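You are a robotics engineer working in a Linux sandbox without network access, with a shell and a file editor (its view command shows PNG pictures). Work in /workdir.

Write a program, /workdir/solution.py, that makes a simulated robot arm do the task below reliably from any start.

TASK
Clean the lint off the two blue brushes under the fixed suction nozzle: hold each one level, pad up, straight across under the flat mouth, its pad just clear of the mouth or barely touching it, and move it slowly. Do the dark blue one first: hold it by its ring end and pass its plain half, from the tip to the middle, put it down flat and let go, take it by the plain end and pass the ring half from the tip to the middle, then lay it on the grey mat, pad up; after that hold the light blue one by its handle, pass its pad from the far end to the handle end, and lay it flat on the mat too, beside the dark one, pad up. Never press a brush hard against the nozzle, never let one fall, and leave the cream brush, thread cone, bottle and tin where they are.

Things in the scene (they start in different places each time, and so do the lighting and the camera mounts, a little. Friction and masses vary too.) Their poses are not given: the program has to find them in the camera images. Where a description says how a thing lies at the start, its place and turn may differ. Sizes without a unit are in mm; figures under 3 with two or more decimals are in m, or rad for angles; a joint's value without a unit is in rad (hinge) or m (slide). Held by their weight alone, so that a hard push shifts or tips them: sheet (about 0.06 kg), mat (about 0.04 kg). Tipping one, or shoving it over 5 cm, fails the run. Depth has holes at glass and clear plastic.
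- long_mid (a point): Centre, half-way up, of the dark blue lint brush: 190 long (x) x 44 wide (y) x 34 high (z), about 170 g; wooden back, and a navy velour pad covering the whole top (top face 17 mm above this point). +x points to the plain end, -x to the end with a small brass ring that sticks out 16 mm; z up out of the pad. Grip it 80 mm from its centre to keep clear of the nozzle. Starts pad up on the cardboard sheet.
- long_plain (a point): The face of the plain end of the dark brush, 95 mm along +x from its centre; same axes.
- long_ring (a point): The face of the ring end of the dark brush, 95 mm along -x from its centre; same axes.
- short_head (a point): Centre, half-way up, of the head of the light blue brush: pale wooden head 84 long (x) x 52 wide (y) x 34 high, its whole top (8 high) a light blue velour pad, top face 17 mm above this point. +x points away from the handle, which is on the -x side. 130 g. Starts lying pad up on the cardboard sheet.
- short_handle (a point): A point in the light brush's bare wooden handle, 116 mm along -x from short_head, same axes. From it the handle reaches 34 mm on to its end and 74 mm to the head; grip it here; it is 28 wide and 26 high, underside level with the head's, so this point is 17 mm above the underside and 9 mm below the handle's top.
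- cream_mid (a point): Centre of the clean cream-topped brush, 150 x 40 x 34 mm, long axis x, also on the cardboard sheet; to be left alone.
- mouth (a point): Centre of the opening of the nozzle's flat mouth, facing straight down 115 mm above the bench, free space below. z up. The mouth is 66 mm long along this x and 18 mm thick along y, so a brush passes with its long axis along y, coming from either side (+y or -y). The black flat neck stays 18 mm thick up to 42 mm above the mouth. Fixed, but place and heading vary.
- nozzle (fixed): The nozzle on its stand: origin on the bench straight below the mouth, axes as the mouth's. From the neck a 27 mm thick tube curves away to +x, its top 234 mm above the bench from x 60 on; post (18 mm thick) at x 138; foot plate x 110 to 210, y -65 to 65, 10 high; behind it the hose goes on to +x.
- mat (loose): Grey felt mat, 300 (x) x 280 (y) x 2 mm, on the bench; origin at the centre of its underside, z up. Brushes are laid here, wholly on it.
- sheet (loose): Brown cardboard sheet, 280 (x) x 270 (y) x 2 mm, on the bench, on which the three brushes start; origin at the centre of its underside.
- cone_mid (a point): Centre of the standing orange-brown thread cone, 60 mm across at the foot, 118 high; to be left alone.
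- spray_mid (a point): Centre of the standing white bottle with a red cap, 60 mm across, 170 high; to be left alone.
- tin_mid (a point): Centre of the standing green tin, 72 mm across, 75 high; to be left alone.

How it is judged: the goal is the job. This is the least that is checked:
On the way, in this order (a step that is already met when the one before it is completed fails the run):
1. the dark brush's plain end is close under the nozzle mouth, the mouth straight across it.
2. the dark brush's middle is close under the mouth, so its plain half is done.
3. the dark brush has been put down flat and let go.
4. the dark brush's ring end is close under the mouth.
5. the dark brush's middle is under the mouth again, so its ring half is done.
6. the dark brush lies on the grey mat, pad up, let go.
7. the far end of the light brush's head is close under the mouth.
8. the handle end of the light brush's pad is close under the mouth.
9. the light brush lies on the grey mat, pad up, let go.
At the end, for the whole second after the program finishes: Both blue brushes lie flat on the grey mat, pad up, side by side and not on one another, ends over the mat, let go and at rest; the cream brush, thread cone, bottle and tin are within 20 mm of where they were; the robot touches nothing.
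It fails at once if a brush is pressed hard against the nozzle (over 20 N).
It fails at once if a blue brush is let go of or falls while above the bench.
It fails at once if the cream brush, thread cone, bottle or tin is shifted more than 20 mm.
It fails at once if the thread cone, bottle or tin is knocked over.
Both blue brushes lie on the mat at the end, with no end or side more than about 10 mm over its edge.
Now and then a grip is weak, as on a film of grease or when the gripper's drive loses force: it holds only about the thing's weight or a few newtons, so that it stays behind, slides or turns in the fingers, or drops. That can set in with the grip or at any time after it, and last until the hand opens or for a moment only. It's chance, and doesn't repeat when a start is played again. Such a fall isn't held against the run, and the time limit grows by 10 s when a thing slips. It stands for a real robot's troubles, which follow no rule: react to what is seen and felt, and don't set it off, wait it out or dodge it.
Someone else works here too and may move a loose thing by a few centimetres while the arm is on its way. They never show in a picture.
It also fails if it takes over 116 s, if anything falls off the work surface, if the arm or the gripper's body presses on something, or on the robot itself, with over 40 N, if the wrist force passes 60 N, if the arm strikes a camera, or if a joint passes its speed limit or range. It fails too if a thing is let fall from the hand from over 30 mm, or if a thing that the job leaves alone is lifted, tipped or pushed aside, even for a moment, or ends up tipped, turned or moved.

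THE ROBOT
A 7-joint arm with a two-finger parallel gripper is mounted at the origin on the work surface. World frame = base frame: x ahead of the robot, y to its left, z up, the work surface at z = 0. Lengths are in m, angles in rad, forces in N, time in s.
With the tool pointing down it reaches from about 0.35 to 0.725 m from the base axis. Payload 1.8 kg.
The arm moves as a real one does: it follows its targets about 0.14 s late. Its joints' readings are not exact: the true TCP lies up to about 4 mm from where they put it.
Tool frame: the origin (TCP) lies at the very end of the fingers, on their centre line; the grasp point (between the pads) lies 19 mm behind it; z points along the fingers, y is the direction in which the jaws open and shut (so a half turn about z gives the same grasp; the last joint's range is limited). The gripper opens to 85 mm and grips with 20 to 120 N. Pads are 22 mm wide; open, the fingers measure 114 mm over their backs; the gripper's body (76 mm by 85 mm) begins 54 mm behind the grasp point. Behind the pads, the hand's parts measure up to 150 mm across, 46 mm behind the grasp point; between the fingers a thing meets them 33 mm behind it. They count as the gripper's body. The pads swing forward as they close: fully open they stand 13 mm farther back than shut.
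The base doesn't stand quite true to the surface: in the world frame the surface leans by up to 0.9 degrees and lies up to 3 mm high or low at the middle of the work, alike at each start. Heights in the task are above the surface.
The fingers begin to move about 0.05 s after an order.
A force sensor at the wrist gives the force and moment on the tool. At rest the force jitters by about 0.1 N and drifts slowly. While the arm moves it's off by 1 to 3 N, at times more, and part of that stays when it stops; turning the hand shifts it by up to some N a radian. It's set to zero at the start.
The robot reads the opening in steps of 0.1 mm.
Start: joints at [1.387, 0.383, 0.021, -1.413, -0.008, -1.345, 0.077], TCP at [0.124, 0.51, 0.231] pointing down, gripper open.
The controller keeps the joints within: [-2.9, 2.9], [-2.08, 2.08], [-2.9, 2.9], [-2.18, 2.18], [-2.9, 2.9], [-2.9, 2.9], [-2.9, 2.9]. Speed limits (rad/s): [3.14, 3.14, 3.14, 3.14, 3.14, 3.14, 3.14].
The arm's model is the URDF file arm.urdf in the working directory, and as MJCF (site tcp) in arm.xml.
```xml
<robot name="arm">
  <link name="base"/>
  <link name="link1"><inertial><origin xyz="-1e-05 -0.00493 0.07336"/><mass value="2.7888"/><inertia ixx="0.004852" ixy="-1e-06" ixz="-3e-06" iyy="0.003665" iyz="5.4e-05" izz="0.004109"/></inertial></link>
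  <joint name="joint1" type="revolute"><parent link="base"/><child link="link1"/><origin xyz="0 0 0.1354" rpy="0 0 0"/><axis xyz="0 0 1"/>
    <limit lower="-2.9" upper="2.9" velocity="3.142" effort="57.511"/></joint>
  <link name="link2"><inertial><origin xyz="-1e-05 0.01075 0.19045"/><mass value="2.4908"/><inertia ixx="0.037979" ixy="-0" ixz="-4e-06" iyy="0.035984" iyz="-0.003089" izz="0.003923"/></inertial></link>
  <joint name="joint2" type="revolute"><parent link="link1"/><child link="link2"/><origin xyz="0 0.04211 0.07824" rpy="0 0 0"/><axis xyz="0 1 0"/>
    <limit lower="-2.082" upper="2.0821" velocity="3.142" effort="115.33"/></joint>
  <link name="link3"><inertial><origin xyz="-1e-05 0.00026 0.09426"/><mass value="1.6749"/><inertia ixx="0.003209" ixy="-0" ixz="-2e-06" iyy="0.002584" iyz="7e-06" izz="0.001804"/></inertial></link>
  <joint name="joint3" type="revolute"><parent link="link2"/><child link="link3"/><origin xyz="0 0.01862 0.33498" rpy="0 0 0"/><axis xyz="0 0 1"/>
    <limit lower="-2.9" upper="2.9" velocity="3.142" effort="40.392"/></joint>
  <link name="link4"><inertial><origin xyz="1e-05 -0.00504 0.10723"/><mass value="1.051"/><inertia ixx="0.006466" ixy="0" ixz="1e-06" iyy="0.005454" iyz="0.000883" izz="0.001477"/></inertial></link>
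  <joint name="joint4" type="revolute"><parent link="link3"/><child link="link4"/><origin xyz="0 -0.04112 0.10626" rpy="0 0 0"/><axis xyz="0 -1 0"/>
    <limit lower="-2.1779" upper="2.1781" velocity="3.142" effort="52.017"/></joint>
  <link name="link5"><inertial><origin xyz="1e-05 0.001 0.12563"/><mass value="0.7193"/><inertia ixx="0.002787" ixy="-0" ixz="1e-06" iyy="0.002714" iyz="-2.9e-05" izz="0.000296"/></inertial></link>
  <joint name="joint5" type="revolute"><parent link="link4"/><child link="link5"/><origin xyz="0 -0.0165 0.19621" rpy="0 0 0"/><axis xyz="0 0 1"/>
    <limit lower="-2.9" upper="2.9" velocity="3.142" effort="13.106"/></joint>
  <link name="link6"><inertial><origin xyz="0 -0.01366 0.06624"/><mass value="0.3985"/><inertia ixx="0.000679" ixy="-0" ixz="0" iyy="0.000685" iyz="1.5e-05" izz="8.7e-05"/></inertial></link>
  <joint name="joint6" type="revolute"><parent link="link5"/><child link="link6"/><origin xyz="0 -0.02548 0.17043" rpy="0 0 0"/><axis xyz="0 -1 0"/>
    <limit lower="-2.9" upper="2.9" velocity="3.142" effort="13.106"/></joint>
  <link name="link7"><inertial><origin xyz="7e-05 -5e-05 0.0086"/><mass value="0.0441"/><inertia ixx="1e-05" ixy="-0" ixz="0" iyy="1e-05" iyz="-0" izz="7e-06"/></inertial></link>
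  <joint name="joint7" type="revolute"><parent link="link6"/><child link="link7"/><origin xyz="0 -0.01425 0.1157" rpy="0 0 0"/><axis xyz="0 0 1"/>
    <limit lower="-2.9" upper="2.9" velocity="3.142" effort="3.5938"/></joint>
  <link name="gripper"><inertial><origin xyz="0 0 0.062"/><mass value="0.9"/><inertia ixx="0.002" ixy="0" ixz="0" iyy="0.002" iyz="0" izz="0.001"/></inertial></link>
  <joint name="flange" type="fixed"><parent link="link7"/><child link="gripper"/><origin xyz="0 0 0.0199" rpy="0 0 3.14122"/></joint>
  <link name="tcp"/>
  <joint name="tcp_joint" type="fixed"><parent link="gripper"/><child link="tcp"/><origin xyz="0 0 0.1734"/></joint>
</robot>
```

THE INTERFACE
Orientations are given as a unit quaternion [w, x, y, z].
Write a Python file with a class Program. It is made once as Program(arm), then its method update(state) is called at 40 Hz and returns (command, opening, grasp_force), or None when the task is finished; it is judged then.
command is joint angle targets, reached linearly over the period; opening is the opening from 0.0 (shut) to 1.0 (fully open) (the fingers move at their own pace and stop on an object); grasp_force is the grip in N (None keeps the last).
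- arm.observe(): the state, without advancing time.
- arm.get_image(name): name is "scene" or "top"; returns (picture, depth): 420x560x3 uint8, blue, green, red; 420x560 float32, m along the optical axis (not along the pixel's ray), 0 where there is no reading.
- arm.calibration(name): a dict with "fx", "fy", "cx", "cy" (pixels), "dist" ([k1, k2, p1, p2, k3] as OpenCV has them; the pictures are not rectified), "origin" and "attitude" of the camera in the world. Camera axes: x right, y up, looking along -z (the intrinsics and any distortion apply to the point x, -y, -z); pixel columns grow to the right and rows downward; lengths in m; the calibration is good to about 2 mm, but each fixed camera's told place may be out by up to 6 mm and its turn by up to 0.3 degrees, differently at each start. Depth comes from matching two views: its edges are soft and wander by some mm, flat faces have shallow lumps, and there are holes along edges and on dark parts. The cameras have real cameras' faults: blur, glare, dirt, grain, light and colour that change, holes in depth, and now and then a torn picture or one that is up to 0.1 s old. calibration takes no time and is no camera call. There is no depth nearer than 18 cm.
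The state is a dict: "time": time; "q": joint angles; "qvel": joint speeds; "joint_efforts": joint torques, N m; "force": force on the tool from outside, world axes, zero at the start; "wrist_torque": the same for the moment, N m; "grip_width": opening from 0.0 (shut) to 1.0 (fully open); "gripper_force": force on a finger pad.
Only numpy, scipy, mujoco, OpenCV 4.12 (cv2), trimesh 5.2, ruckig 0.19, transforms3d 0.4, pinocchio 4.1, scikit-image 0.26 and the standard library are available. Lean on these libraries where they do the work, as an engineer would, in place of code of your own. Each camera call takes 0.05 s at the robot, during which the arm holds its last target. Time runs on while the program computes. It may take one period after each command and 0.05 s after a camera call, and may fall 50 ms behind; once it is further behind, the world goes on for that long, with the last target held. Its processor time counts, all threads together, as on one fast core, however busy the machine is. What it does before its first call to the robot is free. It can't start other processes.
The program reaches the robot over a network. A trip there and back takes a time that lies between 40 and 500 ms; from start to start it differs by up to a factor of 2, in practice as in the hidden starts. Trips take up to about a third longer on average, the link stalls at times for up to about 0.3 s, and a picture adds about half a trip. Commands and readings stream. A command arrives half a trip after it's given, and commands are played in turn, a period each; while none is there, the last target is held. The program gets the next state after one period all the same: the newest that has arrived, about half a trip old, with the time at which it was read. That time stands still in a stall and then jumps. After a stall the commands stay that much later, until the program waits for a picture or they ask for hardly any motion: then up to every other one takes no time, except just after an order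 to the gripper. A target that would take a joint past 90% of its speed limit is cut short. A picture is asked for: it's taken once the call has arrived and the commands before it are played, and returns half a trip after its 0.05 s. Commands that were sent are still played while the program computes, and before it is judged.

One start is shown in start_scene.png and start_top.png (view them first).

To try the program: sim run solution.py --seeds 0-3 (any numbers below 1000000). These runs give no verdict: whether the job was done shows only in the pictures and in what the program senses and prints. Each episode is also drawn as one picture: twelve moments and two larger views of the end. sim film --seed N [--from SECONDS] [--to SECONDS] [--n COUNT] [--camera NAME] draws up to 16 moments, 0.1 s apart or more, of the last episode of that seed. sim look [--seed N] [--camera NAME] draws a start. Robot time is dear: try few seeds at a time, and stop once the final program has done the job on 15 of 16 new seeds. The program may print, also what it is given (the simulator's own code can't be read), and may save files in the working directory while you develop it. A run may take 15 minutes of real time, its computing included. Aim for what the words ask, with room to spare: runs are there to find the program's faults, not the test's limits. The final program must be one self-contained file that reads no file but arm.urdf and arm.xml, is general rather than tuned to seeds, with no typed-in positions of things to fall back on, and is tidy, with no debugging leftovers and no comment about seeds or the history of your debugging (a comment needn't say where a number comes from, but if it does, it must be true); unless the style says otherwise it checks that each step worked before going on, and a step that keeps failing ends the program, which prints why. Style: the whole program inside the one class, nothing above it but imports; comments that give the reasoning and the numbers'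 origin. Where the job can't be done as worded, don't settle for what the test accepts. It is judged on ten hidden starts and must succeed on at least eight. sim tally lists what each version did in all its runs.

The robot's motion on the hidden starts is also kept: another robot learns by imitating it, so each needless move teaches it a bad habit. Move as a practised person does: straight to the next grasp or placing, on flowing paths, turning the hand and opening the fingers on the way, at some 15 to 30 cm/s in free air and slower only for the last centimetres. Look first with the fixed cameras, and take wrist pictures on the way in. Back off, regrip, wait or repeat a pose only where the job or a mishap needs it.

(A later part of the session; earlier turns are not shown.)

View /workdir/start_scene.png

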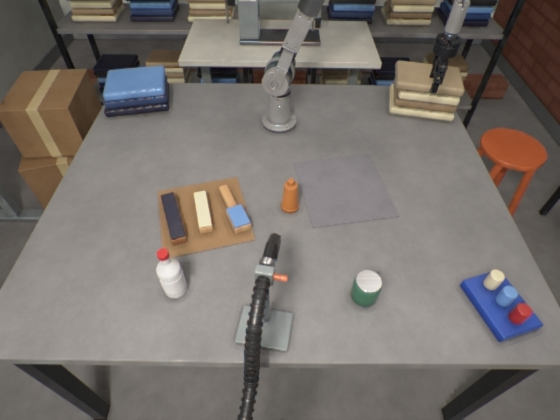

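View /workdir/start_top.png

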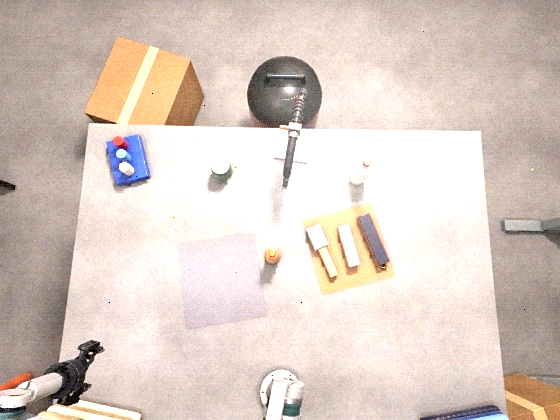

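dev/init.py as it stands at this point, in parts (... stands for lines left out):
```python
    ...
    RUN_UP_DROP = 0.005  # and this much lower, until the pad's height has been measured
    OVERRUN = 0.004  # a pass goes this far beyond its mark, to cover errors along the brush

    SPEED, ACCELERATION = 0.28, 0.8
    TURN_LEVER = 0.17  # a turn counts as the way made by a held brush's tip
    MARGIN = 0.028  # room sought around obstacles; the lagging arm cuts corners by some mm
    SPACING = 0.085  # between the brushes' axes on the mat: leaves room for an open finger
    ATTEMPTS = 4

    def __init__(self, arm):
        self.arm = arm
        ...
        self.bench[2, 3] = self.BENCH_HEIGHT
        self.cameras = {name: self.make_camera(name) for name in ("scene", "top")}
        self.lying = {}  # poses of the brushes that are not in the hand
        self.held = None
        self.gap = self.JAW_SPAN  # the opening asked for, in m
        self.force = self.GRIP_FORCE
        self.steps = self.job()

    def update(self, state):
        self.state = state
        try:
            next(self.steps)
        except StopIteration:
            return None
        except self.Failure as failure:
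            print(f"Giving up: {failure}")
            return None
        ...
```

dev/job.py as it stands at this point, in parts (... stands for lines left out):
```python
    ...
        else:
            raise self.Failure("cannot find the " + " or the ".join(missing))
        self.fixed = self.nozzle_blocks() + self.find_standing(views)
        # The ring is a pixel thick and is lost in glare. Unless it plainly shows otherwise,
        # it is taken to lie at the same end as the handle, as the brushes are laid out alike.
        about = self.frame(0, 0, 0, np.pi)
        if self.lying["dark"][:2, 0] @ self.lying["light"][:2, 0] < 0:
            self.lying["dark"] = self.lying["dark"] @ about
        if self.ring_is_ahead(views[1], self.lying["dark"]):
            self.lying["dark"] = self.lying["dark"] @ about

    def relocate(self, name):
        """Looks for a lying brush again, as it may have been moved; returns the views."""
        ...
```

```bash
cd /workdir/dev; python - <<'E'
s=open('motion.py').read()
a=s.index("    def arcs(");b=s.index("    def grasp_pose")
s=s[:a]+'''    def arcs(self, start, goal, leave, up):
        """Rough ways to go at one height: backing out first or not, more or less near the base."""
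        for further, back, turned in itertools.product(
                (0, 2, 4) if leave[:2].any() else (0,), (0.0, 0.09, 0.18),
                ((0.2, 0.5, 0.8), (1, 1, 1), (0, 0, 0))):
            out = start + further * leave * [1, 1, 0, 0, 0]
            arch = out + np.outer([0.1, 0.5, 0.9], goal - out)
            arch[:, 2] = max(start[2], goal[2]) + up * np.array([0.9, 1, 0.9])
            radius = np.linalg.norm(arch[:, :2], axis=1, keepdims=True)
            arch[:, :2] *= np.maximum(1 - back * np.c_[[0.4, 1, 0.4]] / radius, 0.33 / radius)
            arch[:, 3] = start[3] + np.multiply(turned, goal[3] - start[3])
            yield [start, out, *arch, goal]

    def way_out(self, spheres):
        """How a move sets off: up from the bench, or down and back from under the mouth."""
        if self.pose[2] < 0.045:
            return np.array([0, 0, 0.055 - self.pose[2], 0, 0])
        if self.held and self.room([self.pose], spheres, self.fixed[:1]).min() < 0.012:
            across = self.nozzle[:2, 1]
            side = np.sign((self.pose[:2] - self.nozzle[:2, 3]) @ across)
            return np.r_[0.025 * side * across, -0.016, 0, 0]
        return np.zeros(5)

    def route(self, goal, gap, descent=0.0):
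        """A short, smooth path to `goal` that keeps clear of everything.

        It is a spline that ends by coming straight down through `descent`. Its free control
        points start on a rough arc, the lowest that works, and are then pulled taut.
        """
        held = self.held
        spheres = self.spheres(gap, held.name, held.grip) if held else self.spheres(gap)
        start, blocks, free = self.pose, self.obstacles(), 8
        leave, arrive = self.way_out(spheres), np.array([0, 0, descent, 0, 0])
        head = np.array([start, start + leave / 2, start + leave])
        tail = np.array([goal + arrive, goal + arrive / 2, goal])
        knots = np.r_[0, 0, 0, 0, np.linspace(0.05, 0.95, free + 2), 1, 1, 1, 1]
        basis = BSpline.design_matrix(np.linspace(0, 1, 50), knots, 3).toarray()
        scale = np.array([1, 1, 1, self.TURN_LEVER, self.TURN_LEVER])
        first, second = (np.diff(np.eye(free + 6), n, axis=0) for n in (1, 2))
        stiffness = 2 * first.T @ first + 6 * second.T @ second
        ends = self.room([start, goal], spheres, blocks, bench=True).min(1)

        def control(x):
            return np.vstack([head, x.reshape(free, 5) / scale, tail])

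        def lack(poses, margin, growth):
            """The path's ends may be tight, as under the mouth; from there the room must grow."""
            wanted = np.minimum(ends[0] + growth * self.way(start, poses),
                                ends[1] + growth * self.way(goal, poses)).clip(max=margin)
            return np.maximum(wanted[..., None] - self.room(poses, spheres, blocks, bench=True), 0)

        def shortfall(path):
            return max(lack(path, 0.018, 0.2).max(), self.overreach(path).max() - 0.008)

        def rank(x):
            path = basis @ control(x)
            return self.way(path[:-1], path[1:]).sum() + 40 * shortfall(path)

        def cost(x):
            points = control(x)
            poses = basis @ points + np.vstack([np.zeros(5), np.diag(2e-4 / scale)[:4]])[:, None]
            short = lack(poses, self.MARGIN, 0.5)
            here, *nudged = (4 * (short ** 2).sum(-1) + 8000 * short.max(-1) ** 3
                             + 300 * self.overreach(poses) ** 2)
            pull = stiffness @ (points * scale)
            slope = 2 * pull
            slope[:, :4] += basis.T @ (np.array(nudged) - here).T / 2e-4
            return np.sum(points * scale * pull) + here.sum(), slope[3:-3].ravel()

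        found = []
        for up in (0.0, 0.07, 0.11, 0.16, 0.24):
            guess = min(((self.spread(arc, free + 2)[1:-1] * scale).ravel()
                         for arc in self.arcs(head[2], tail[0], leave, up)), key=rank)
            x = optimize.minimize(cost, guess, jac=True, method="L-BFGS-B",
                                  options=dict(maxfun=50, ftol=3e-5)).x
            path = BSpline(knots, control(x), 3)(np.linspace(0, 1, 150))
            found.append((shortfall(path), up, path))
            if found[-1][0] < 0.003:
                break
        short, _, path = min(found)
        if short > 0.012:
            raise self.Failure("no clear path for the hand")
        return path

'''+s[b:]
a=s.index("    def choose_spot(");b=s.index("    # ------------------------------------------------------------------ moving")
s=s[:a]+'''    def choose_spot(self, name, at, grip, origin, regrip):
        """Where on the mat to lay the brush, coming from `origin`: (cost, hand pose, spot).

        `regrip` is the point by which it is to be taken next, or None if it is to stay.
        """
        def near_edge(name, spot):  # keeping to the middle allows for the mat being moved
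            return (max(0.05 - self.mat_margin(name, spot), 0) / 0.04) ** 2

        if name == "light":
            spots = [spot @ self.frame(x, 0, 0) for spot in self.beside(self.lying["dark"])
                     for x in (0, -0.015, 0.015)]
        else:
            across = (-0.06, -0.0425, 0.0425, 0.06) if regrip is None else (-0.07, 0.0, 0.07)
            spots = [self.mat @ self.frame(0, 0, self.LAYER, turn * np.pi / 2) @ self.frame(x, y, 0)
                     for turn in range(4) for x in (0, -0.02, 0.02) for y in across]
        poses, cost = self.spot_costs(name, at, grip, spots)
        cost += self.way(origin, poses)
        cost += [(1 if regrip is None else 0.2) * near_edge(name, spot) for spot in spots]
        if regrip is not None:  # then come that grasp and the pass from there
            after = []
            for flip in (0, np.pi):
                other = self.nominal_grip(regrip, flip)
                grasps, hazard = self.spot_costs(name, regrip, other, spots)
                after += [hazard + self.way(poses, grasps) + risk + self.way(grasps, first)
                          for risk, _, first, _ in self.pass_options(name, regrip, other)]
            cost += np.min(after, axis=0)
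        elif name == "dark":  # the light brush must fit beside it
            others = [other for spot in spots for other in self.beside(spot)]
            hazard = np.min([self.spot_costs("light", self.HANDLE_GRIP, self.nominal_grip(
                self.HANDLE_GRIP, flip), others)[1] for flip in (0, np.pi)], axis=0)
            cost += (hazard + [near_edge("light", o) for o in others]).reshape(-1, 4).min(1)
        best = np.argmin(cost)
        return cost[best], poses[best], spots[best]

    def jaw_room(self, name, at):
        """The best (room, opening) for a grasp, sharing the room inside and outside the jaws."""
        width = self.width_at(name, at)
        grasps = np.array([self.grasp_pose(name, at, flip) for flip in (0, np.pi)])
        if self.overreach(grasps).min() > 0.005:
            return -1.0, width
        poses = grasps[0] + np.outer([0, 0.5, 1], [0, 0, self.HOVER, 0, 0])
        blocks = self.obstacles(without=name)
        return max((min(play, self.room(poses, self.spheres(width + 2 * play), blocks).min()),
                    width + 2 * play) for play in (0.013, 0.010, 0.007))

    def choose_hold(self, name, at, cleaning, regrip):
        """Which way round to turn the jaws, and on which line to pass, for the least way."""
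        options = []
        for flip in (0, np.pi):
            grip, grasp = self.nominal_grip(at, flip), self.grasp_pose(name, at, flip)
            cost = self.way(self.pose, grasp) + 500 * self.overreach(grasp)
            passes = self.pass_options(name, at, grip) if cleaning else [(0, None, grasp, grasp)]
            options += [(cost + hazard + self.way(grasp, first)
                         + self.choose_spot(name, at, grip, last, regrip)[0], flip, line)
                        for hazard, line, first, last in passes]
        return min(options)[1:]

'''+s[b:]
a=s.index("        ticks = np.arange(-2 * self.TICK");b=s.index("    def through(")
s=s[:a]+'''        ticks = np.arange(-3 * self.TICK, times[-1] + 4 * self.TICK, self.TICK)
        poses = np.array([np.interp(ticks, times, column) for column in path.T]).T
        poses = ndimage.uniform_filter1d(poses, 7, axis=0, mode="nearest")  # softens the jerk
        for i, pose in enumerate(poses):
            if gap is not None and ticks[i] > min(0.6, times[-1] / 2):
                self.gap = gap
            self.solve(pose)
            try:
                yield from self.pause(self.TICK)
            except self.Mishap:
                for ahead in np.cumsum([0.8, 0.6, 0.4, 0.2]):  # brake along the path
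                    self.solve([np.interp(i + ahead, np.arange(len(poses)), c) for c in poses.T])
                    yield
                raise

'''+s[b:]
a=s.index("    def pause(")
s=s[:a]+'''    def pause(self, seconds):
        for _ in range(round(seconds / self.TICK)):
            yield
            if not self.recovering:
                self.watch()

    def settle(self):
        """Waits until the readings, which come late, show the arm at rest on its target."""
        for _ in range(60):
            if np.linalg.norm(self.hand_at(self.state["q"])[:3, 3] - self.pose[:3]) < 0.0008:
                return
            yield from self.pause(self.TICK)

    # ------------------------------------------------------------------ feeling

    def feel(self):
        """Keeps the latest readings of the wrist's force and of the moment about the jaws' axis."""
        state = self.state
        self.trail.append(self.pose)
        if self.readings and state["time"] == self.read_at:
            return
        self.read_at = state["time"]
        axes = self.hand_at(state["q"])[:3, :3]
        # The sensor's errors act like a force 50 mm from it; that part is taken out.
        moment = state["wrist_torque"] @ axes[:, 1] + 0.05 * state["force"] @ axes[:, 0]
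        self.readings.append([*state["force"], moment])

    def felt(self, count):
        """The mean (force x, y, z, moment) of the latest readings."""
        return np.mean(list(self.readings)[-count:], axis=0)

    def opening(self):
        return self.state["grip_width"] * self.JAW_SPAN

    def overhang(self):
        """The moment of the held brush's free end: 0.10 to 0.14 N m while it is held level."""
        held = self.held
        return (self.felt(10)[3] - held.unloaded[3]) * np.sign(held.grip[0, 3])

    def grip_trouble(self):
        """What is wrong with the hold, if anything."""
        held = self.held
        if self.opening() < held.width - 0.008:
            return "has dropped out of the fingers"
        if self.state["gripper_force"] < 0.25 * self.GRIP_FORCE:
            return "is held too weakly"
        if self.hand_at(self.state["q"])[2, 3] < held.lifted_at:
            held.airborne = 0
        else:
            held.airborne += 1
        if abs(held.at) > 0.07 and held.airborne > 10 and self.overhang() < 0.035:
            return "has turned in the fingers"
        return None

    def watch(self):
        """Checks the newest readings; called after every command."""
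        if np.linalg.norm(self.felt(3)[:3]) > self.force_limit:
            raise self.Mishap("the hand has run into something")
        trouble = self.held and self.grip_trouble()
        if trouble:
            raise self.Mishap(f"the {self.held.name} brush {trouble}")

'''
s=s.replace('''        return [dark @ self.frame(0, side''','''        return [dark @ self.frame(0, side''')
open('motion.py','w').write(s)

s=open('init.py').read()
s=s.replace('''        self.steps = self.job()
''','''        self.passes = [("dark", self.RING_GRIP), ("dark", self.PLAIN_GRIP),
                       ("light", self.HANDLE_GRIP)]  # still to be done
        self.force_limit = self.BUMP
        self.recovering = False
        self.readings, self.read_at = deque(maxlen=10), None
        self.trail = deque(maxlen=30)  # the latest targets, to back off along
        self.q = self.pose = None
        self.steps = self.job()
''').replace('''        self.state = state
''','''        self.state = state
        if self.q is None:
            self.q = np.array(state["q"], float)
            self.pose = self.pose_of(self.hand_at(self.q))
        self.feel()
''').replace("    ATTEMPTS = 4\n","    BUMP, NOZZLE_BUMP = 28.0, 9.0  # wrist forces that stop a move; gripping alone gives 14 N\n    ATTEMPTS = 4\n")
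s=s.replace("SPEED, ACCELERATION = 0.28, 0.8","SPEED, ACCELERATION = 0.26, 0.7")
open('init.py','w').write(s)

s=open('vision.py').read()
s=s.replace('''        self.fit = (agreement, seen)
        return pose if agreement > 0.75 and seen > 0.35 else None
''','''        self.fit = (agreement, seen)
        return pose if agreement > least and seen > 0.35 else None

    def find_fallen(self, views, name):
        """The pose of a brush that has fallen, perhaps onto another one, or None."""
        blocks = self.obstacles(without=name)
        for view in views:  # the known things are blanked out
            raised = (view.height > 0.012) & (view.height < 0.11)
            known = self.distance(self.cloud(view, raised), blocks).min(1) < 0.006
            view.height[tuple(np.argwhere(raised)[known].T)] = np.nan
        for base in (self.LAYER, 0.018, 0.036):
            pose = self.find_brush(views, name, base=base, least=0.55)
            if pose is not None:
                break
        else:
            return None
        back, front, width, _ = self.SHAPES[name][0]
        p = self.apply(np.linalg.inv(pose), np.vstack(
            [self.cloud(view, (view.height > 0.022) & (view.height < 0.11)) for view in views]))
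        p = p[(p[:, 0] > back + 0.01) & (p[:, 0] < front - 0.01) & (np.abs(p[:, 1]) < width / 4)]
        if len(p) < 30:
            return None
        dx, dz, x, z = cv2.fitLine(p[:, ::2].astype(np.float32), cv2.DIST_L1, 0, 1e-4, 1e-4).ravel()
        rise, pitch = z - x * dz / dx - self.BRUSH_HEIGHT, -np.arctan(dz / dx)
        if abs(pose[2, 3] + rise - self.LAYER) < 0.005:  # it lies flat
            return self.frame(*pose[:2, 3], self.LAYER, self.heading(pose))
        return pose @ self.frame(0, 0, rise, 0, pitch)

    def pad_is_up(self, scene, name, pose):
        """The pads are blue, or grey in glare; all the other faces are wood, which is reddish."""
        back, front, width, height = self.SHAPES[name][0]
        points = self.apply(pose, self.grid(np.linspace(back + 0.015, front - 0.015, 20),
                                            np.linspace(-0.008, 0.008, 5), height))
        colour = self.sample(scene, scene.image, points).astype(float)
        return np.mean((colour[..., 2] - colour[..., 0]) / (colour.sum(2) + 30) > 0.08) < 0.7
''')
s=s.replace("def find_brush(self, views, name, near=None, reach=0.06, turn=0.5):","def find_brush(self, views, name, near=None, base=LAYER, least=0.7):")
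s=s.replace("cell, half = 0.004, 41","cell, half, reach = 0.004, 41, 0.06").replace("np.arange(-turn, turn + 0.01, 0.1)","np.arange(-0.5, 0.51, 0.1)")
s=s.replace("self.solid_map(view, xs, ys) for view in views), -1, 1)","self.solid_map(view, xs, ys, base) for view in views), -1, 1)").replace("def solid_map(self, view, xs, ys):","def solid_map(self, view, xs, ys, base=LAYER):").replace("        top = self.LAYER + self.BRUSH_HEIGHT\n        layer","        top = base + self.BRUSH_HEIGHT\n        layer").replace("best[2], self.LAYER, best[3]","best[2], base, best[3]")
s=s.replace('''            if other != name and near is None:
                local = self.apply(np.linalg.inv(pose), self.grid(xs, ys, 0.0))
                solid[self.outside(other, local[..., 0], local[..., 1]) < 0.003] = -1
''','''            if other != name and near is None:
                local = self.apply(np.linalg.inv(pose), self.grid(xs, ys, 0.0))
                solid[self.outside(other, local[..., 0], local[..., 1]) < 0.003] = 0
''')
s=s.replace('''        angles = -np.sign(at) * np.arange(-0.04, 0.7, 0.02)
        hits = [np.mean(np.abs(self.pad_offsets(views, name, swung(pose, 0, a))[1]) < 0.005)
                for a in angles]
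        if max(hits) < 0.2:
            return None
''','''        angles = np.copysign(1, -at) * np.arange(-0.05, 1.7, 0.025)
        hits = [np.mean(np.abs(self.pad_offsets(views, name, swung(pose, 0, a))[1]) < 0.005)
                for a in angles]
        if max(hits) < 0.15:
            return None
''').replace("or None if it is not there or hangs steeply.","or None if its pad cannot be seen.")
s=s.replace('''                i, j = np.unravel_index(scores[quarter].argmax(), scores[quarter].shape)
''','''                if near is not None:  # it has moved only if another place fits far better
                    i, j = np.array(scores[0].shape) // 2
                    scores[0][i - 2:i + 3, j - 2:j + 3] *= 1.7
                i, j = np.unravel_index(scores[quarter].argmax(), scores[quarter].shape)
''')
s=s.replace('''        if score < 10:  # a faint mat scores 25, a plain one hundreds
            return None
        return self.frame(*centre, 0, yaw) @ self.frame(x, y, 0, quarter * np.pi / 2)
''','''        if score < 10 or (near is not None and np.hypot(x, y) < 0.012):
            return near  # a faint mat scores 25 and a clear one hundreds
        return self.frame(*centre, 0, yaw) @ self.frame(x, y, 0, quarter * np.pi / 2)
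''').replace("The mat's pose from its four edges together, or None; sought anywhere, or `near`.","The mat's pose from its four edges; sought anywhere (None if unseen), or `near`.")
open('vision.py','w').write(s)

s=open('job.py').read()
s=s[:s.index("    def relocate(")]+'''    def relocate(self, *names):
        """Looks at lying brushes again, as someone may have moved them; returns the views."""
        views = [self.picture("scene")]
        for name in names:
            before = self.lying[name]
            if before[2, 3] > 2 * self.LAYER:  # it rests on another brush; just measured
                continue
            pose = self.find_brush(views, name, before)
            if len(views) == 1 and (pose is None
                                    or np.linalg.norm(pose[:2, 3] - before[:2, 3]) > 0.012):
                views.append(self.picture("top"))
                pose = self.find_brush(views, name, before)
                if name != "cream" and "cream" not in names:  # the sheet may have moved it too
                    cream = self.find_brush(views, "cream", self.lying["cream"])
                    self.lying["cream"] = self.lying["cream"] if cream is None else cream
            self.say(f"relocate {name} {np.round(self.fit,2)} {len(views)} {None if pose is None else np.round((pose[:2,3]-before[:2,3])*1e3)}") #DBG
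            if pose is None:
                self.lost = name, before
                raise self.Mishap(f"the {name} brush is not where it was")
            self.lying[name] = pose
        return views

    def is_laid(self, name):
        pose = self.lying.get(name)
        return (pose is not None and pose[2, 3] < 2 * self.LAYER
                and self.mat_margin(name, pose) > 0.0)

    def next_step(self):
        """The brush to handle next, and its grip point if it is due for a pass; None if done."""
        pending = dict(reversed(self.passes))
        for name in ("dark", "light"):
            if name in pending or not self.is_laid(name):
                return name, pending.get(name)
        return None

    def pick(self, name, at, flip):
        """Takes a lying brush at the point `at` along it, unless the last look changes the plan."""
        step = self.next_step()
        width, gap = self.width_at(name, at), self.jaw_room(name, at)[1]
        up = np.array([0, 0, self.HOVER, 0, 0])
        hover = self.grasp_pose(name, at, flip) + up
        if self.way(self.pose, hover) > 0.002:
            yield from self.follow(self.route(hover, max(gap, self.gap), 0.01), gap=gap)
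        self.gap = gap
        if name == "light":  # the dark one must be lying on the mat before the light one's turn
            self.mat = self.find_mat(self.relocate("light", "dark"), self.mat)
        else:
            self.relocate(name)
        grasp = self.grasp_pose(name, at, flip)
        if (self.next_step() != step or self.way(hover, grasp + up) > 0.02
                or self.jaw_room(name, at)[0] < 0.0):
            return
        yield from self.follow(self.through(grasp + 0.7 * up, grasp), 0.15, gentle=True)
        unloaded = self.felt(10)
        self.gap, self.force = 0.0, self.GRIP_FORCE
        for _ in range(50):
            yield from self.pause(self.TICK)
            if self.opening() < width + 0.003 and self.state["gripper_force"] > 0.6 * self.force:
                break
        else:
            self.gap = gap
            raise self.Mishap(f"the fingers did not get a firm hold of the {name} brush")
        self.held = SimpleNamespace(
            name=name, at=at, width=width, grip=self.nominal_grip(at, flip), unloaded=unloaded,
            lifted_at=grasp[2] + 0.012, airborne=0, slips=0)
        del self.lying[name]

    def measure_held(self, views):
        """The held brush's pose and by how much its tip is off the expected height.

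        A surprise is confirmed by new pictures, since one may have been torn.
        """
        held = self.held
        expected = self.frame(*self.pose) @ held.grip
        tip = [self.SHAPES[held.name][0][int(held.at < 0)], 0, self.BRUSH_HEIGHT]
        for again in (True, False):
            seen = self.see_held(views)
            if seen is None:
                error = np.inf
            else:
                error = abs(self.apply(seen, tip)[2] - self.apply(expected, tip)[2])
                d = np.linalg.solve(expected, seen) #DBG
                self.say(f"held {np.round(d[:3,3]*1e3,1)} pitch {np.degrees(-d[2,0]):.2f} tip {error*1e3:.1f} {np.round(self.fit[0],2)} {np.array(self.fit[1])} {np.round(self.fit[2],2)}") #DBG
            if error < 0.005 or not again:
                return seen, error
            views = self.look()

    def accept(self, seen):
        """Takes over the brush's measured pose, if leaning the hand a little can level it."""
        if seen is None:
            return False
        grip = np.linalg.solve(self.frame(*self.pose), seen)
        if grip[2, 2] < np.cos(0.15):
            return False
        self.held.grip = grip
        return True

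    def clean(self, line):
        """Brings the held brush to the nozzle, measures how it lies, and passes it."""
        held = self.held
        waiting, *passing = self.pass_poses(held.name, held.at, line)
        path = self.route(self.holding(waiting, held.grip), held.width)
        for _ in range(2):
            yield from self.follow(path)
            yield from self.pause(0.2)  # the arm lags 0.14 s and a picture may be 0.1 s old
            seen, error = self.measure_held(self.look())
            if not self.accept(seen):
                raise self.Mishap(f"the {held.name} brush is not level in the fingers")
            if error < 0.008:
                break
            path = self.through(self.holding(waiting, held.grip))  # a big correction is checked
        self.force_limit = self.NOZZLE_BUMP
        yield from self.follow(self.through(*(self.holding(pose, held.grip) for pose in passing)),
                               self.PASS_SPEED)
        self.force_limit = self.BUMP
        views = [self.picture("scene")]
        if self.measure_held(views)[1] > 0.005:
            raise self.Mishap(f"the {held.name} brush sank during its pass")
        self.mat = self.find_mat(views, self.mat)
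        self.say(f"mat {self.fit:.0f} {np.round(self.mat[:2,3]*1e3)}") #DBG
        yield from self.probe(None, None) #DBG

    def probe(self, poses, side): #DBG
        yield from () #DBG

    def release(self, pose):
        """Lets go of the brush, which lies at `pose`."""
        held, self.held = self.held, None
        self.lying[held.name] = pose
        self.gap = held.width + 0.02
        for _ in range(80):
            yield from self.pause(self.TICK)
            if self.opening() > held.width + 0.006:
                return
        raise self.Failure("the fingers do not open")

    def touch_down(self):
        """Sinks by small steps until the brush's weight is no longer all on the hand."""
        held = self.held
        for _ in range(4):
            yield from self.settle()
            if self.felt(3)[2] - held.unloaded[2] > -0.6:  # the brushes weigh 1.3 and 1.7 N
                return
            self.say("lower") #DBG
            yield from self.follow(self.through(self.pose - [0, 0, 0.0015, 0, 0]))

    def lay(self, regrip):
        """Lays the held brush on the mat and lets go."""
        held = self.held
        _, goal, spot = self.choose_spot(held.name, held.at, held.grip, self.pose, regrip)
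        goal[2] -= 0.001  # so that it does touch; the grip gives about 5 N per mm
        held.lifted_at = goal[2] + 0.012
        yield from self.follow(self.route(goal, held.width, 0.04), gentle=True)
        yield from self.touch_down()
        self.say(f"release {self.felt(3)[2]:.1f}") #DBG
        yield from self.release(spot)

    def stand_clear(self, height):
        """Moves the empty hand to a free place nearby, at least `height` up."""
        spheres = self.spheres(self.gap)
        goals = np.array([self.pose + [x, y, 0, 0, 0] for x in (0, -0.06, 0.06)
                          for y in (0, -0.06, 0.06)])
        goals[:, 2], goals[:, 4] = max(height, self.pose[2]), 0
        cost = self.hazard(goals, spheres, self.obstacles()) + self.way(self.pose, goals)
        if self.way(self.pose, goals[cost.argmin()]) > 0.002:
            yield from self.follow(self.route(goals[cost.argmin()], self.gap))

    # ------------------------------------------------------------------ mishaps

    def set_down(self, seen):
        """Lays down a brush that hangs askew: tip first, the hand then arcing back and down."""
        held = self.held
        name, at = held.name, held.at
        forward = np.copysign(1, -at)
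        # Unseen, it is taken to have swung until its tip met the bench or it hung straight.
        length = abs(self.SHAPES[name][0][int(at < 0)] - at)
        if seen is None:
            droop = np.arcsin(np.clip((self.pose[2] - 0.008) / length, 0, 1))
        else:
            droop = np.arctan2(-forward * seen[2, 0], seen[2, 2])
        droop = max(droop, 0.0)
        yaw = self.heading(self.frame(*self.pose) @ held.grip)
        grip = self.nominal_grip(at, yaw - self.pose[3])
        ahead = forward * np.array([np.cos(yaw), np.sin(yaw)])
        # With the tip's lower edge on the bench, the grasp point (19 mm behind the TCP) moves
        # on a circle around it.
        angles, pivot = np.linspace(droop, 0, 20), 0.019 + self.GRIP_DEPTH
        back = length * np.cos(angles) - pivot * np.sin(angles)
        arc = np.zeros((20, 5))
        arc[:, :2] = self.pose[:2] + np.outer(back[0] - back, ahead)
        arc[:, 2] = self.LAYER + length * np.sin(angles) + pivot * np.cos(angles) - 0.019
        arc[:, 3] = self.pose[3]
        # The nearest place where it can lie free, reached without brushing anything.
        offsets = self.grid(*[np.arange(-0.2, 0.21, 0.02)] * 2, 0.0).reshape(-1, 3)
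        offsets = np.c_[offsets, np.zeros((len(offsets), 2))]
        blocks = self.obstacles()
        flat = self.spheres(held.width + 0.02, name, grip)
        hanging = self.spheres(held.width, name, grip @ self.frame(at, 0, pivot, 0, forward * droop)
                               @ self.frame(-at, 0, -pivot))
        cost = (self.hazard(arc[-1] + offsets, flat, blocks) + 2 * self.way(0, offsets)
                + self.hazard(arc[10] + offsets, self.spheres(held.width), blocks))
        best = np.argsort(cost)[:60]
        cost = cost[best] + [self.hazard(np.linspace(self.pose, self.pose + offset, 8)[1:],
                                         hanging, blocks).mean() for offset in offsets[best]]
        offset = offsets[best[cost.argmin()]]
        self.say(f"set down droop {droop:.2f} offset {offset[:2]} cost {cost.min():.1f}") #DBG
        above = arc[0] + offset
        above[2] = max(above[2], self.pose[2])
        self.force = 20.0  # the lightest grip lets it turn back in the fingers
        for _ in self.follow(self.through(above, *(arc + offset)), 0.08, gentle=True):
            yield
            if np.linalg.norm(self.felt(3)[:3]) > 15:  # it rests on something already
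                break
        yield from self.pause(0.2)
        yield from self.release(self.frame(*self.pose) @ grip)

    def recover(self):
        """Gets back to a known state: a brush held firmly and level, or all of them lying."""
        self.recovering, self.force_limit = True, self.BUMP
        trail = list(self.trail)
        if np.linalg.norm(self.felt(3)[:3]) > self.NOZZLE_BUMP - 1:
            yield from self.follow(self.through(*trail[::-1]), 0.1)
        held = self.held
        if held:
            yield from self.pause(0.3)
            self.lost = held.name, self.frame(*trail[0]) @ held.grip
            if self.opening() > held.width - 0.008:
                seen = self.see_held(self.look())
                yield from self.pause(0.25)
                held.slips += 1
                if held.slips < 3 and not self.grip_trouble() and self.accept(seen):
                    self.lost = None
                elif self.opening() > held.width - 0.008:
                    yield from self.set_down(seen)
            if self.opening() < held.width - 0.008:
                self.held, self.gap = None, held.width + 0.02
        if self.lost:
            yield from self.find_lost()
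        self.recovering = False

    def find_lost(self):
        name, before = self.lost
        for height in (0.08, 0.16):
            yield from self.stand_clear(height)
            yield from self.pause(0.15)
            views = self.look()
            for other in set(self.lying) - {name}:  # it may have knocked them
                pose = self.find_brush(views, other, self.lying[other])
                self.lying[other] = self.lying[other] if pose is None else pose
            pose = self.find_fallen(views, name)
            if pose is not None:
                break
        else:
            raise self.Failure(f"cannot find the {name} brush any more")
        self.say(f"found {np.round(pose[:3,3]*1e3)} pitch {pose[2,0]:.2f} {np.round(self.fit,2)}") #DBG
        if not self.pad_is_up(views[0], name, pose):
            raise self.Failure(f"the {name} brush has not come to lie pad up")
        if name == "dark":
            pose = self.orient_dark(views[1], pose, before)
        self.lying[name], self.lost = pose, None

    # ------------------------------------------------------------------ the sequence

    def handle(self, name, due):
        """Takes a brush, passes it if it is `due` for a pass by that point, and lays it down."""
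        following = dict(reversed(self.passes[1:])).get(name) if due else None
        if self.held:  # carrying on after a scare
            at, line = self.held.at, None
            if at == due:
                line = min(self.pass_options(name, at, self.held.grip))[1]
        else:
            # Only to move it, any point will do; that also frees a point that is hemmed in.
            points = [due] if due else []
            points += (0.0, 0.04, -0.04, 0.08, -0.08) if name == "dark" else (-0.08, -0.12, 0.0)
            at = next((at for at in points if self.jaw_room(name, at)[0] > 0.003), None)
            if at is None:
                raise self.Failure(f"there is no room for the fingers at the {name} brush")
            flip, line = self.choose_hold(name, at, at == due, following if at == due else due)
            self.say(f"{name} {at} flip {flip:.0f} {line} {np.round(self.jaw_room(name, at), 3)}") #DBG
            yield from self.pick(name, at, flip)
            if not self.held:
                return
        if at == due:
            yield from self.clean(line)
            self.passes.pop(0)
            self.say(f"passed the {name} brush, held {at * 1000:+.0f} mm from its pad's middle")
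        yield from self.lay(following if at == due else due)

    def job(self):
        yield from self.survey()
        tries = Counter()
        while step := self.next_step():
            tries[step] += 1
            if tries[step] > 2 * self.ATTEMPTS:
                raise self.Failure(f"the {step[0]} brush's step keeps going wrong")
            try:
                # The dark brush counts as put down between its passes only once let go of.
                yield from self.handle(*step)
                if not self.next_step():
                    yield from self.stand_clear(0.08)
                    self.mat = self.find_mat(self.relocate("dark", "light"), self.mat)
            except self.Mishap as mishap:
                self.say(str(mishap))
                yield from self.recover()
        self.say("both brushes are cleaned and lie on the mat")
'''
s=s.replace('''        about = self.frame(0, 0, 0, np.pi)
        if self.lying["dark"][:2, 0] @ self.lying["light"][:2, 0] < 0:
            self.lying["dark"] = self.lying["dark"] @ about
        if self.ring_is_ahead(views[1], self.lying["dark"]):
            self.lying["dark"] = self.lying["dark"] @ about
''','''        self.lying["dark"] = self.orient_dark(views[1], self.lying["dark"], self.lying["light"])
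''').replace('''        # The ring is a pixel thick and is lost in glare. Unless it plainly shows otherwise,
        # it is taken to lie at the same end as the handle, as the brushes are laid out alike.
''','''        # The brushes are laid out alike, so the ring is expected at the handle's end.
''').replace("                # The dark brush counts as put down between its passes only once let go of.\n","")
open('job.py','w').write(s)
s=open('vision.py').read()
s=s.replace('''    def ring_is_ahead(self, top, pose):
        """Whether the view from above plainly shows the ring at the dark brush's +x end.

        Edges and shadows run straight across the end; only the ring varies across it.
        """
''','''    def orient_dark(self, top, pose, expected):
        """Turns the dark brush's pose end for end if need be, so that the ring is at -x.

        The ring is a pixel thick and gets lost in glare, so the expected way round stands
        unless the view from above plainly shows otherwise. Edges and shadows run straight
        across an end; only the ring varies across it.
        """
        about = self.frame(0, 0, 0, np.pi)
        if pose[:2, 0] @ expected[:2, 0] < 0:
            pose = pose @ about
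''').replace("        return contrast[1] > max(12.0, 3 * contrast[0])","        return pose @ about if contrast[1] > max(12.0, 3 * contrast[0]) else pose")
open('vision.py','w').write(s)
E
sed -i 's/^from types/from collections import Counter, deque\nfrom types/' head.py
sed -i 's/^        self.held = None$/        self.held = None\n        self.lost = None  # a brush to be sought, and its last known pose/' init.py
python - <<'E'
s=open('/workdir/dev/t5.py').read()
a=s.index("class P(");b=s.index("T=[]")
s=s[:a]+'''class P(Program):
    def relocate(s,*n):pass
    def find_mat(s,v,near=None):return near if near is not None else super().find_mat(v)
    def measure_held(s,v):return s.frame(*s.pose)@s.held.grip,0
    def watch(s):pass
    def say(s,t):
        if 'flip' in t:s.o.append(t)
    def route(s,g,gap,de=0):
        t=time.time();p=super().route(g,gap,de);t=time.time()-t;h=s.held;sp=s.spheres(gap,h.name,h.grip) if h else s.spheres(gap);s.r.append('%.2f/%d/%d/z%d'%(s.way(p[:-1],p[1:]).sum(),t*1e3,s.room(p[30:-30],sp,s.obstacles()).min()*1e3,p[:,2].max()*1e3));return p
'''+s[b:]
s=s.replace("from solution import Program","from solution import Program").replace("for sd in range(16):","s=None\nfor sd in range(16):").replace("abs(np.diff(Q,axis=0)).max()*40","'v %.1f a %.1f'%(abs(np.diff(Q,axis=0)).max()*40,np.linalg.norm(np.diff(np.array(X)[:,:3],2,axis=0),axis=1).max()*1600)")
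open('/workdir/dev/t5.py','w').write(s)
E
sh build.sh; OMP_NUM_THREADS=1 python t5.py
```

View /tmp/o.png

```text
0 T 38.6 err 0.0 [1.4  0.95 0.03 2.06 0.04 1.34 2.29] v 1.5 a 0.9 
   ['dark -0.08 flip 3 (1, 0.028, 0.0) [0.01 0.07]', 'dark 0.08 flip 3 (-1, 0.028, 0.0) [0.01 0.07]', 'light -0.12 flip 0 (-1, 0.028, 0.0) [0.01 0.05]'] 
   0.51/49/64/z236 0.32/55/33/z79 0.58/211/22/z146 0.23/233/39/z83 0.26/59/33/z80 0.36/84/27/z83 0.49/365/26/z95 0.52/117/19/z79 0.42/63/26/z84 0.07/35/45/z80
1 T 38.6 err 0.0 [1.4  0.87 0.03 2.15 0.03 1.34 1.79] v 0.9 a 0.9 
   ['dark -0.08 flip 0 (-1, 0.028, 0.0) [0.01 0.07]', 'dark 0.08 flip 0 (1, 0.028, 0.0) [0.01 0.07]', 'light -0.12 flip 0 (-1, 0.028, 0.0) [0.01 0.05]'] 
   0.93/81/43/z236 0.42/59/28/z80 0.31/92/24/z83 0.22/264/37/z80 0.13/94/23/z79 0.18/122/25/z83 0.67/425/24/z150 0.39/49/35/z79 0.32/163/20/z84 0.07/40/45/z80
2 T 38.9 err 0.0 [1.4  0.8  0.03 1.86 0.04 1.34 2.19] v 1.3 a 1.0 
   ['dark -0.08 flip 3 (1, 0.028, 0.0) [0.01 0.07]', 'dark 0.08 flip 3 (-1, 0.028, 0.0) [0.01 0.07]', 'light -0.12 flip 0 (1, 0.028, 0.0) [0.01 0.05]'] 
   0.49/31/62/z236 0.35/36/28/z80 0.51/337/23/z152 0.23/146/39/z83 0.21/37/26/z79 0.30/68/28/z84 0.75/270/21/z101 0.30/31/33/z80 0.55/96/22/z152 0.07/29/45/z80
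3 T 44.1 err 0.0 [1.4  0.78 0.03 2.15 0.04 1.34 2.3 ] v 1.6 a 0.9 
   ['dark -0.08 flip 0 (1, 0.028, 0.005) [0.01 0.07]', 'dark 0.08 flip 0 (1, 0.028, 0.005) [0.01 0.07]', 'light -0.12 flip 0 (-1, 0.028, 0.005) [0.01 0.05]'] 
   0.85/115/70/z236 0.76/220/25/z112 0.38/121/27/z83 0.23/280/38/z81 0.36/66/30/z79 0.39/124/27/z83 0.88/384/24/z132 0.38/45/23/z80 0.92/675/22/z208 0.07/34/45/z80
4 T 38.3 err 0.0 [1.4  0.78 0.03 1.94 0.03 1.34 2.17] v 1.4 a 0.9 
   ['dark -0.08 flip 3 (1, 0.028, 0.0) [0.01 0.07]', 'dark 0.08 flip 3 (-1, 0.028, 0.0) [0.01 0.07]', 'light -0.12 flip 0 (-1, 0.028, 0.0) [0.01 0.05]'] 
   0.54/51/66/z236 0.31/54/31/z79 0.52/359/13/z179 0.23/233/39/z83 0.13/46/22/z79 0.23/86/27/z83 0.61/425/25/z145 0.68/311/25/z166 0.25/101/20/z83 0.07/36/45/z80
5 T 43.2 err 0.0 [1.4  1.01 0.03 2.15 0.04 1.34 2.18] v 1.3 a 0.9 
   ['dark -0.08 flip 0 (-1, 0.028, 0.0) [0.01 0.07]', 'dark 0.08 flip 0 (1, 0.028, 0.0) [0.01 0.07]', 'light -0.12 flip 0 (1, 0.028, 0.0) [0.01 0.05]'] 
   0.95/60/69/z236 0.42/52/27/z79 0.80/191/22/z172 0.23/237/39/z85 0.28/45/31/z79 0.35/85/28/z83 0.81/476/25/z144 0.66/338/24/z170 0.41/77/26/z84 0.07/29/45/z80
6 T 37.9 err 0.0 [1.4  0.85 0.03 1.91 0.03 1.34 2.34] v 1.2 a 0.9 
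   ['dark -0.08 flip 3 (1, 0.028, 0.0) [0.01 0.07]', 'dark 0.08 flip 3 (-1, 0.028, 0.0) [0.01 0.07]', 'light -0.12 flip 3 (1, 0.028, 0.0) [0.01 0.05]'] 
   0.53/38/64/z236 0.27/39/32/z79 0.48/172/17/z101 0.23/246/39/z83 0.17/42/28/z80 0.29/80/28/z83 0.67/431/24/z127 0.25/44/30/z79 0.50/173/19/z111 0.07/37/45/z80
7 T 42.4 err 0.0 [1.4  0.87 0.03 2.15 0.04 1.34 1.98] v 1.6 a 0.9 
   ['dark -0.08 flip 0 (-1, 0.028, 0.0) [0.01 0.07]', 'dark 0.08 flip 0 (1, 0.028, 0.0) [0.01 0.07]', 'light -0.12 flip 0 (1, 0.028, 0.0) [0.01 0.05]'] 
   0.84/55/33/z236 0.39/51/30/z79 0.64/339/16/z182 0.23/312/38/z81 0.25/84/34/z80 0.36/168/26/z84 0.75/501/24/z98 0.75/212/23/z162 0.47/84/26/z84 0.07/41/45/z80
8 T 39.7 err 0.0 [1.4  0.81 0.03 1.92 0.04 1.34 2.14] v 1.6 a 0.9 
   ['dark -0.08 flip 0 (1, 0.028, 0.0) [0.01 0.07]', 'dark 0.08 flip 0 (-1, 0.028, 0.0) [0.01 0.07]', 'light -0.12 flip 0 (-1, 0.028, 0.0) [0.01 0.05]'] 
   0.37/42/53/z236 0.52/44/29/z80 0.52/179/24/z130 0.23/338/39/z83 0.24/63/34/z80 0.39/104/27/z84 0.61/406/26/z88 0.61/85/22/z86 0.46/70/26/z83 0.07/42/45/z80
9 T 40.8 err 0.0 [1.4  0.68 0.03 2.02 0.04 1.36 2.06] v 1.4 a 0.9 
   ['dark -0.08 flip 0 (-1, 0.028, 0.0) [0.01 0.07]', 'dark 0.08 flip 0 (1, 0.028, 0.0) [0.01 0.07]', 'light -0.12 flip 0 (-1, 0.028, 0.0) [0.01 0.05]'] 
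   0.83/64/23/z236 0.35/82/28/z79 0.72/228/22/z217 0.23/324/39/z82 0.12/61/22/z79 0.23/92/29/z83 0.79/421/24/z257 0.34/61/33/z79 0.65/211/23/z182 0.07/29/45/z80
10 T 38.9 err 0.0 [1.4  0.72 0.03 1.99 0.04 1.34 2.38] v 1.5 a 0.9 
   ['dark -0.08 flip 0 (1, 0.028, 0.0) [0.01 0.07]', 'dark 0.08 flip 0 (-1, 0.028, 0.0) [0.01 0.07]', 'light -0.12 flip 0 (-1, 0.028, 0.0) [0.01 0.05]'] 
   0.45/38/56/z236 0.37/51/33/z79 0.63/159/23/z173 0.23/224/39/z82 0.22/41/31/z80 0.35/88/27/z83 0.63/287/24/z147 0.52/117/15/z79 0.39/65/26/z83 0.07/34/45/z80
11 T 41.5 err 0.0 [1.4  0.75 0.03 2.12 0.04 1.34 2.15] v 1.3 a 0.9 
   ['dark -0.08 flip 3 (1, 0.028, 0.0) [0.01 0.07]', 'dark 0.08 flip 3 (-1, 0.028, 0.0) [0.01 0.07]', 'light -0.12 flip 0 (1, 0.028, 0.0) [0.01 0.05]'] 
   0.46/41/58/z236 0.30/66/28/z79 0.69/214/24/z158 0.23/228/39/z83 0.35/54/38/z80 0.49/122/28/z83 0.78/330/24/z148 0.32/39/30/z80 0.82/132/23/z164 0.07/50/45/z80
12 T 45.4 err 0.0 [1.4  0.76 0.03 2.15 0.04 1.34 2.74] v 1.6 a 0.9 
   ['dark -0.08 flip 0 (-1, 0.028, 0.0) [0.01 0.07]', 'dark 0.08 flip 0 (-1, 0.028, 0.0) [0.01 0.07]', 'light -0.12 flip 3 (-1, 0.028, 0.0) [0.01 0.05]'] 
   0.81/51/47/z236 0.43/86/27/z79 0.79/154/24/z92 0.23/262/38/z83 0.86/172/20/z166 0.66/166/24/z161 0.65/279/25/z145 0.40/41/31/z79 0.65/115/24/z95 0.07/29/45/z80
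13 T 41.3 err 0.0 [1.4  0.77 0.03 2.11 0.04 1.34 2.07] v 1.3 a 0.9 
   ['dark -0.08 flip 0 (-1, 0.028, 0.0) [0.01 0.07]', 'dark 0.08 flip 0 (1, 0.028, 0.0) [0.01 0.07]', 'light -0.12 flip 0 (1, 0.028, 0.0) [0.01 0.05]'] 
   0.90/48/24/z236 0.42/53/30/z79 0.52/153/24/z119 0.23/224/38/z83 0.24/46/31/z80 0.40/85/29/z83 0.76/330/25/z145 0.49/72/25/z79 0.43/80/25/z84 0.07/35/45/z80
14 T 38.8 err 0.0 [1.4  0.98 0.03 2.14 0.04 1.38 1.56] v 1.4 a 0.9 
   ['dark -0.08 flip 0 (-1, 0.028, 0.0) [0.01 0.07]', 'dark 0.08 flip 0 (1, 0.004, 0.0) [0.01 0.07]', 'light -0.12 flip 0 (-1, 0.028, 0.0) [0.01 0.05]'] 
   0.98/65/28/z236 0.29/64/35/z80 0.36/144/24/z84 0.23/314/39/z83 0.34/82/23/z79 0.37/104/26/z83 0.41/402/26/z95 0.31/48/29/z79 0.55/62/26/z83 0.07/31/45/z80
15 T 38.6 err 0.0 [1.4  0.93 0.03 2.12 0.04 1.34 1.88] v 1.4 a 0.9 
   ['dark -0.08 flip 0 (-1, 0.004, -0.005) [0.01 0.07]', 'dark 0.08 flip 0 (-1, 0.004, -0.005) [0.01 0.07]', 'light -0.12 flip 0 (-1, 0.004, -0.005) [0.01 0.05]'] 
   0.49/41/55/z236 0.68/125/26/z79 0.51/97/27/z84 0.24/262/34/z87 0.33/117/23/z79 0.36/109/26/z83 0.44/414/26/z95 0.63/83/26/z79 0.53/73/25/z83 0.07/37/45/z80
```

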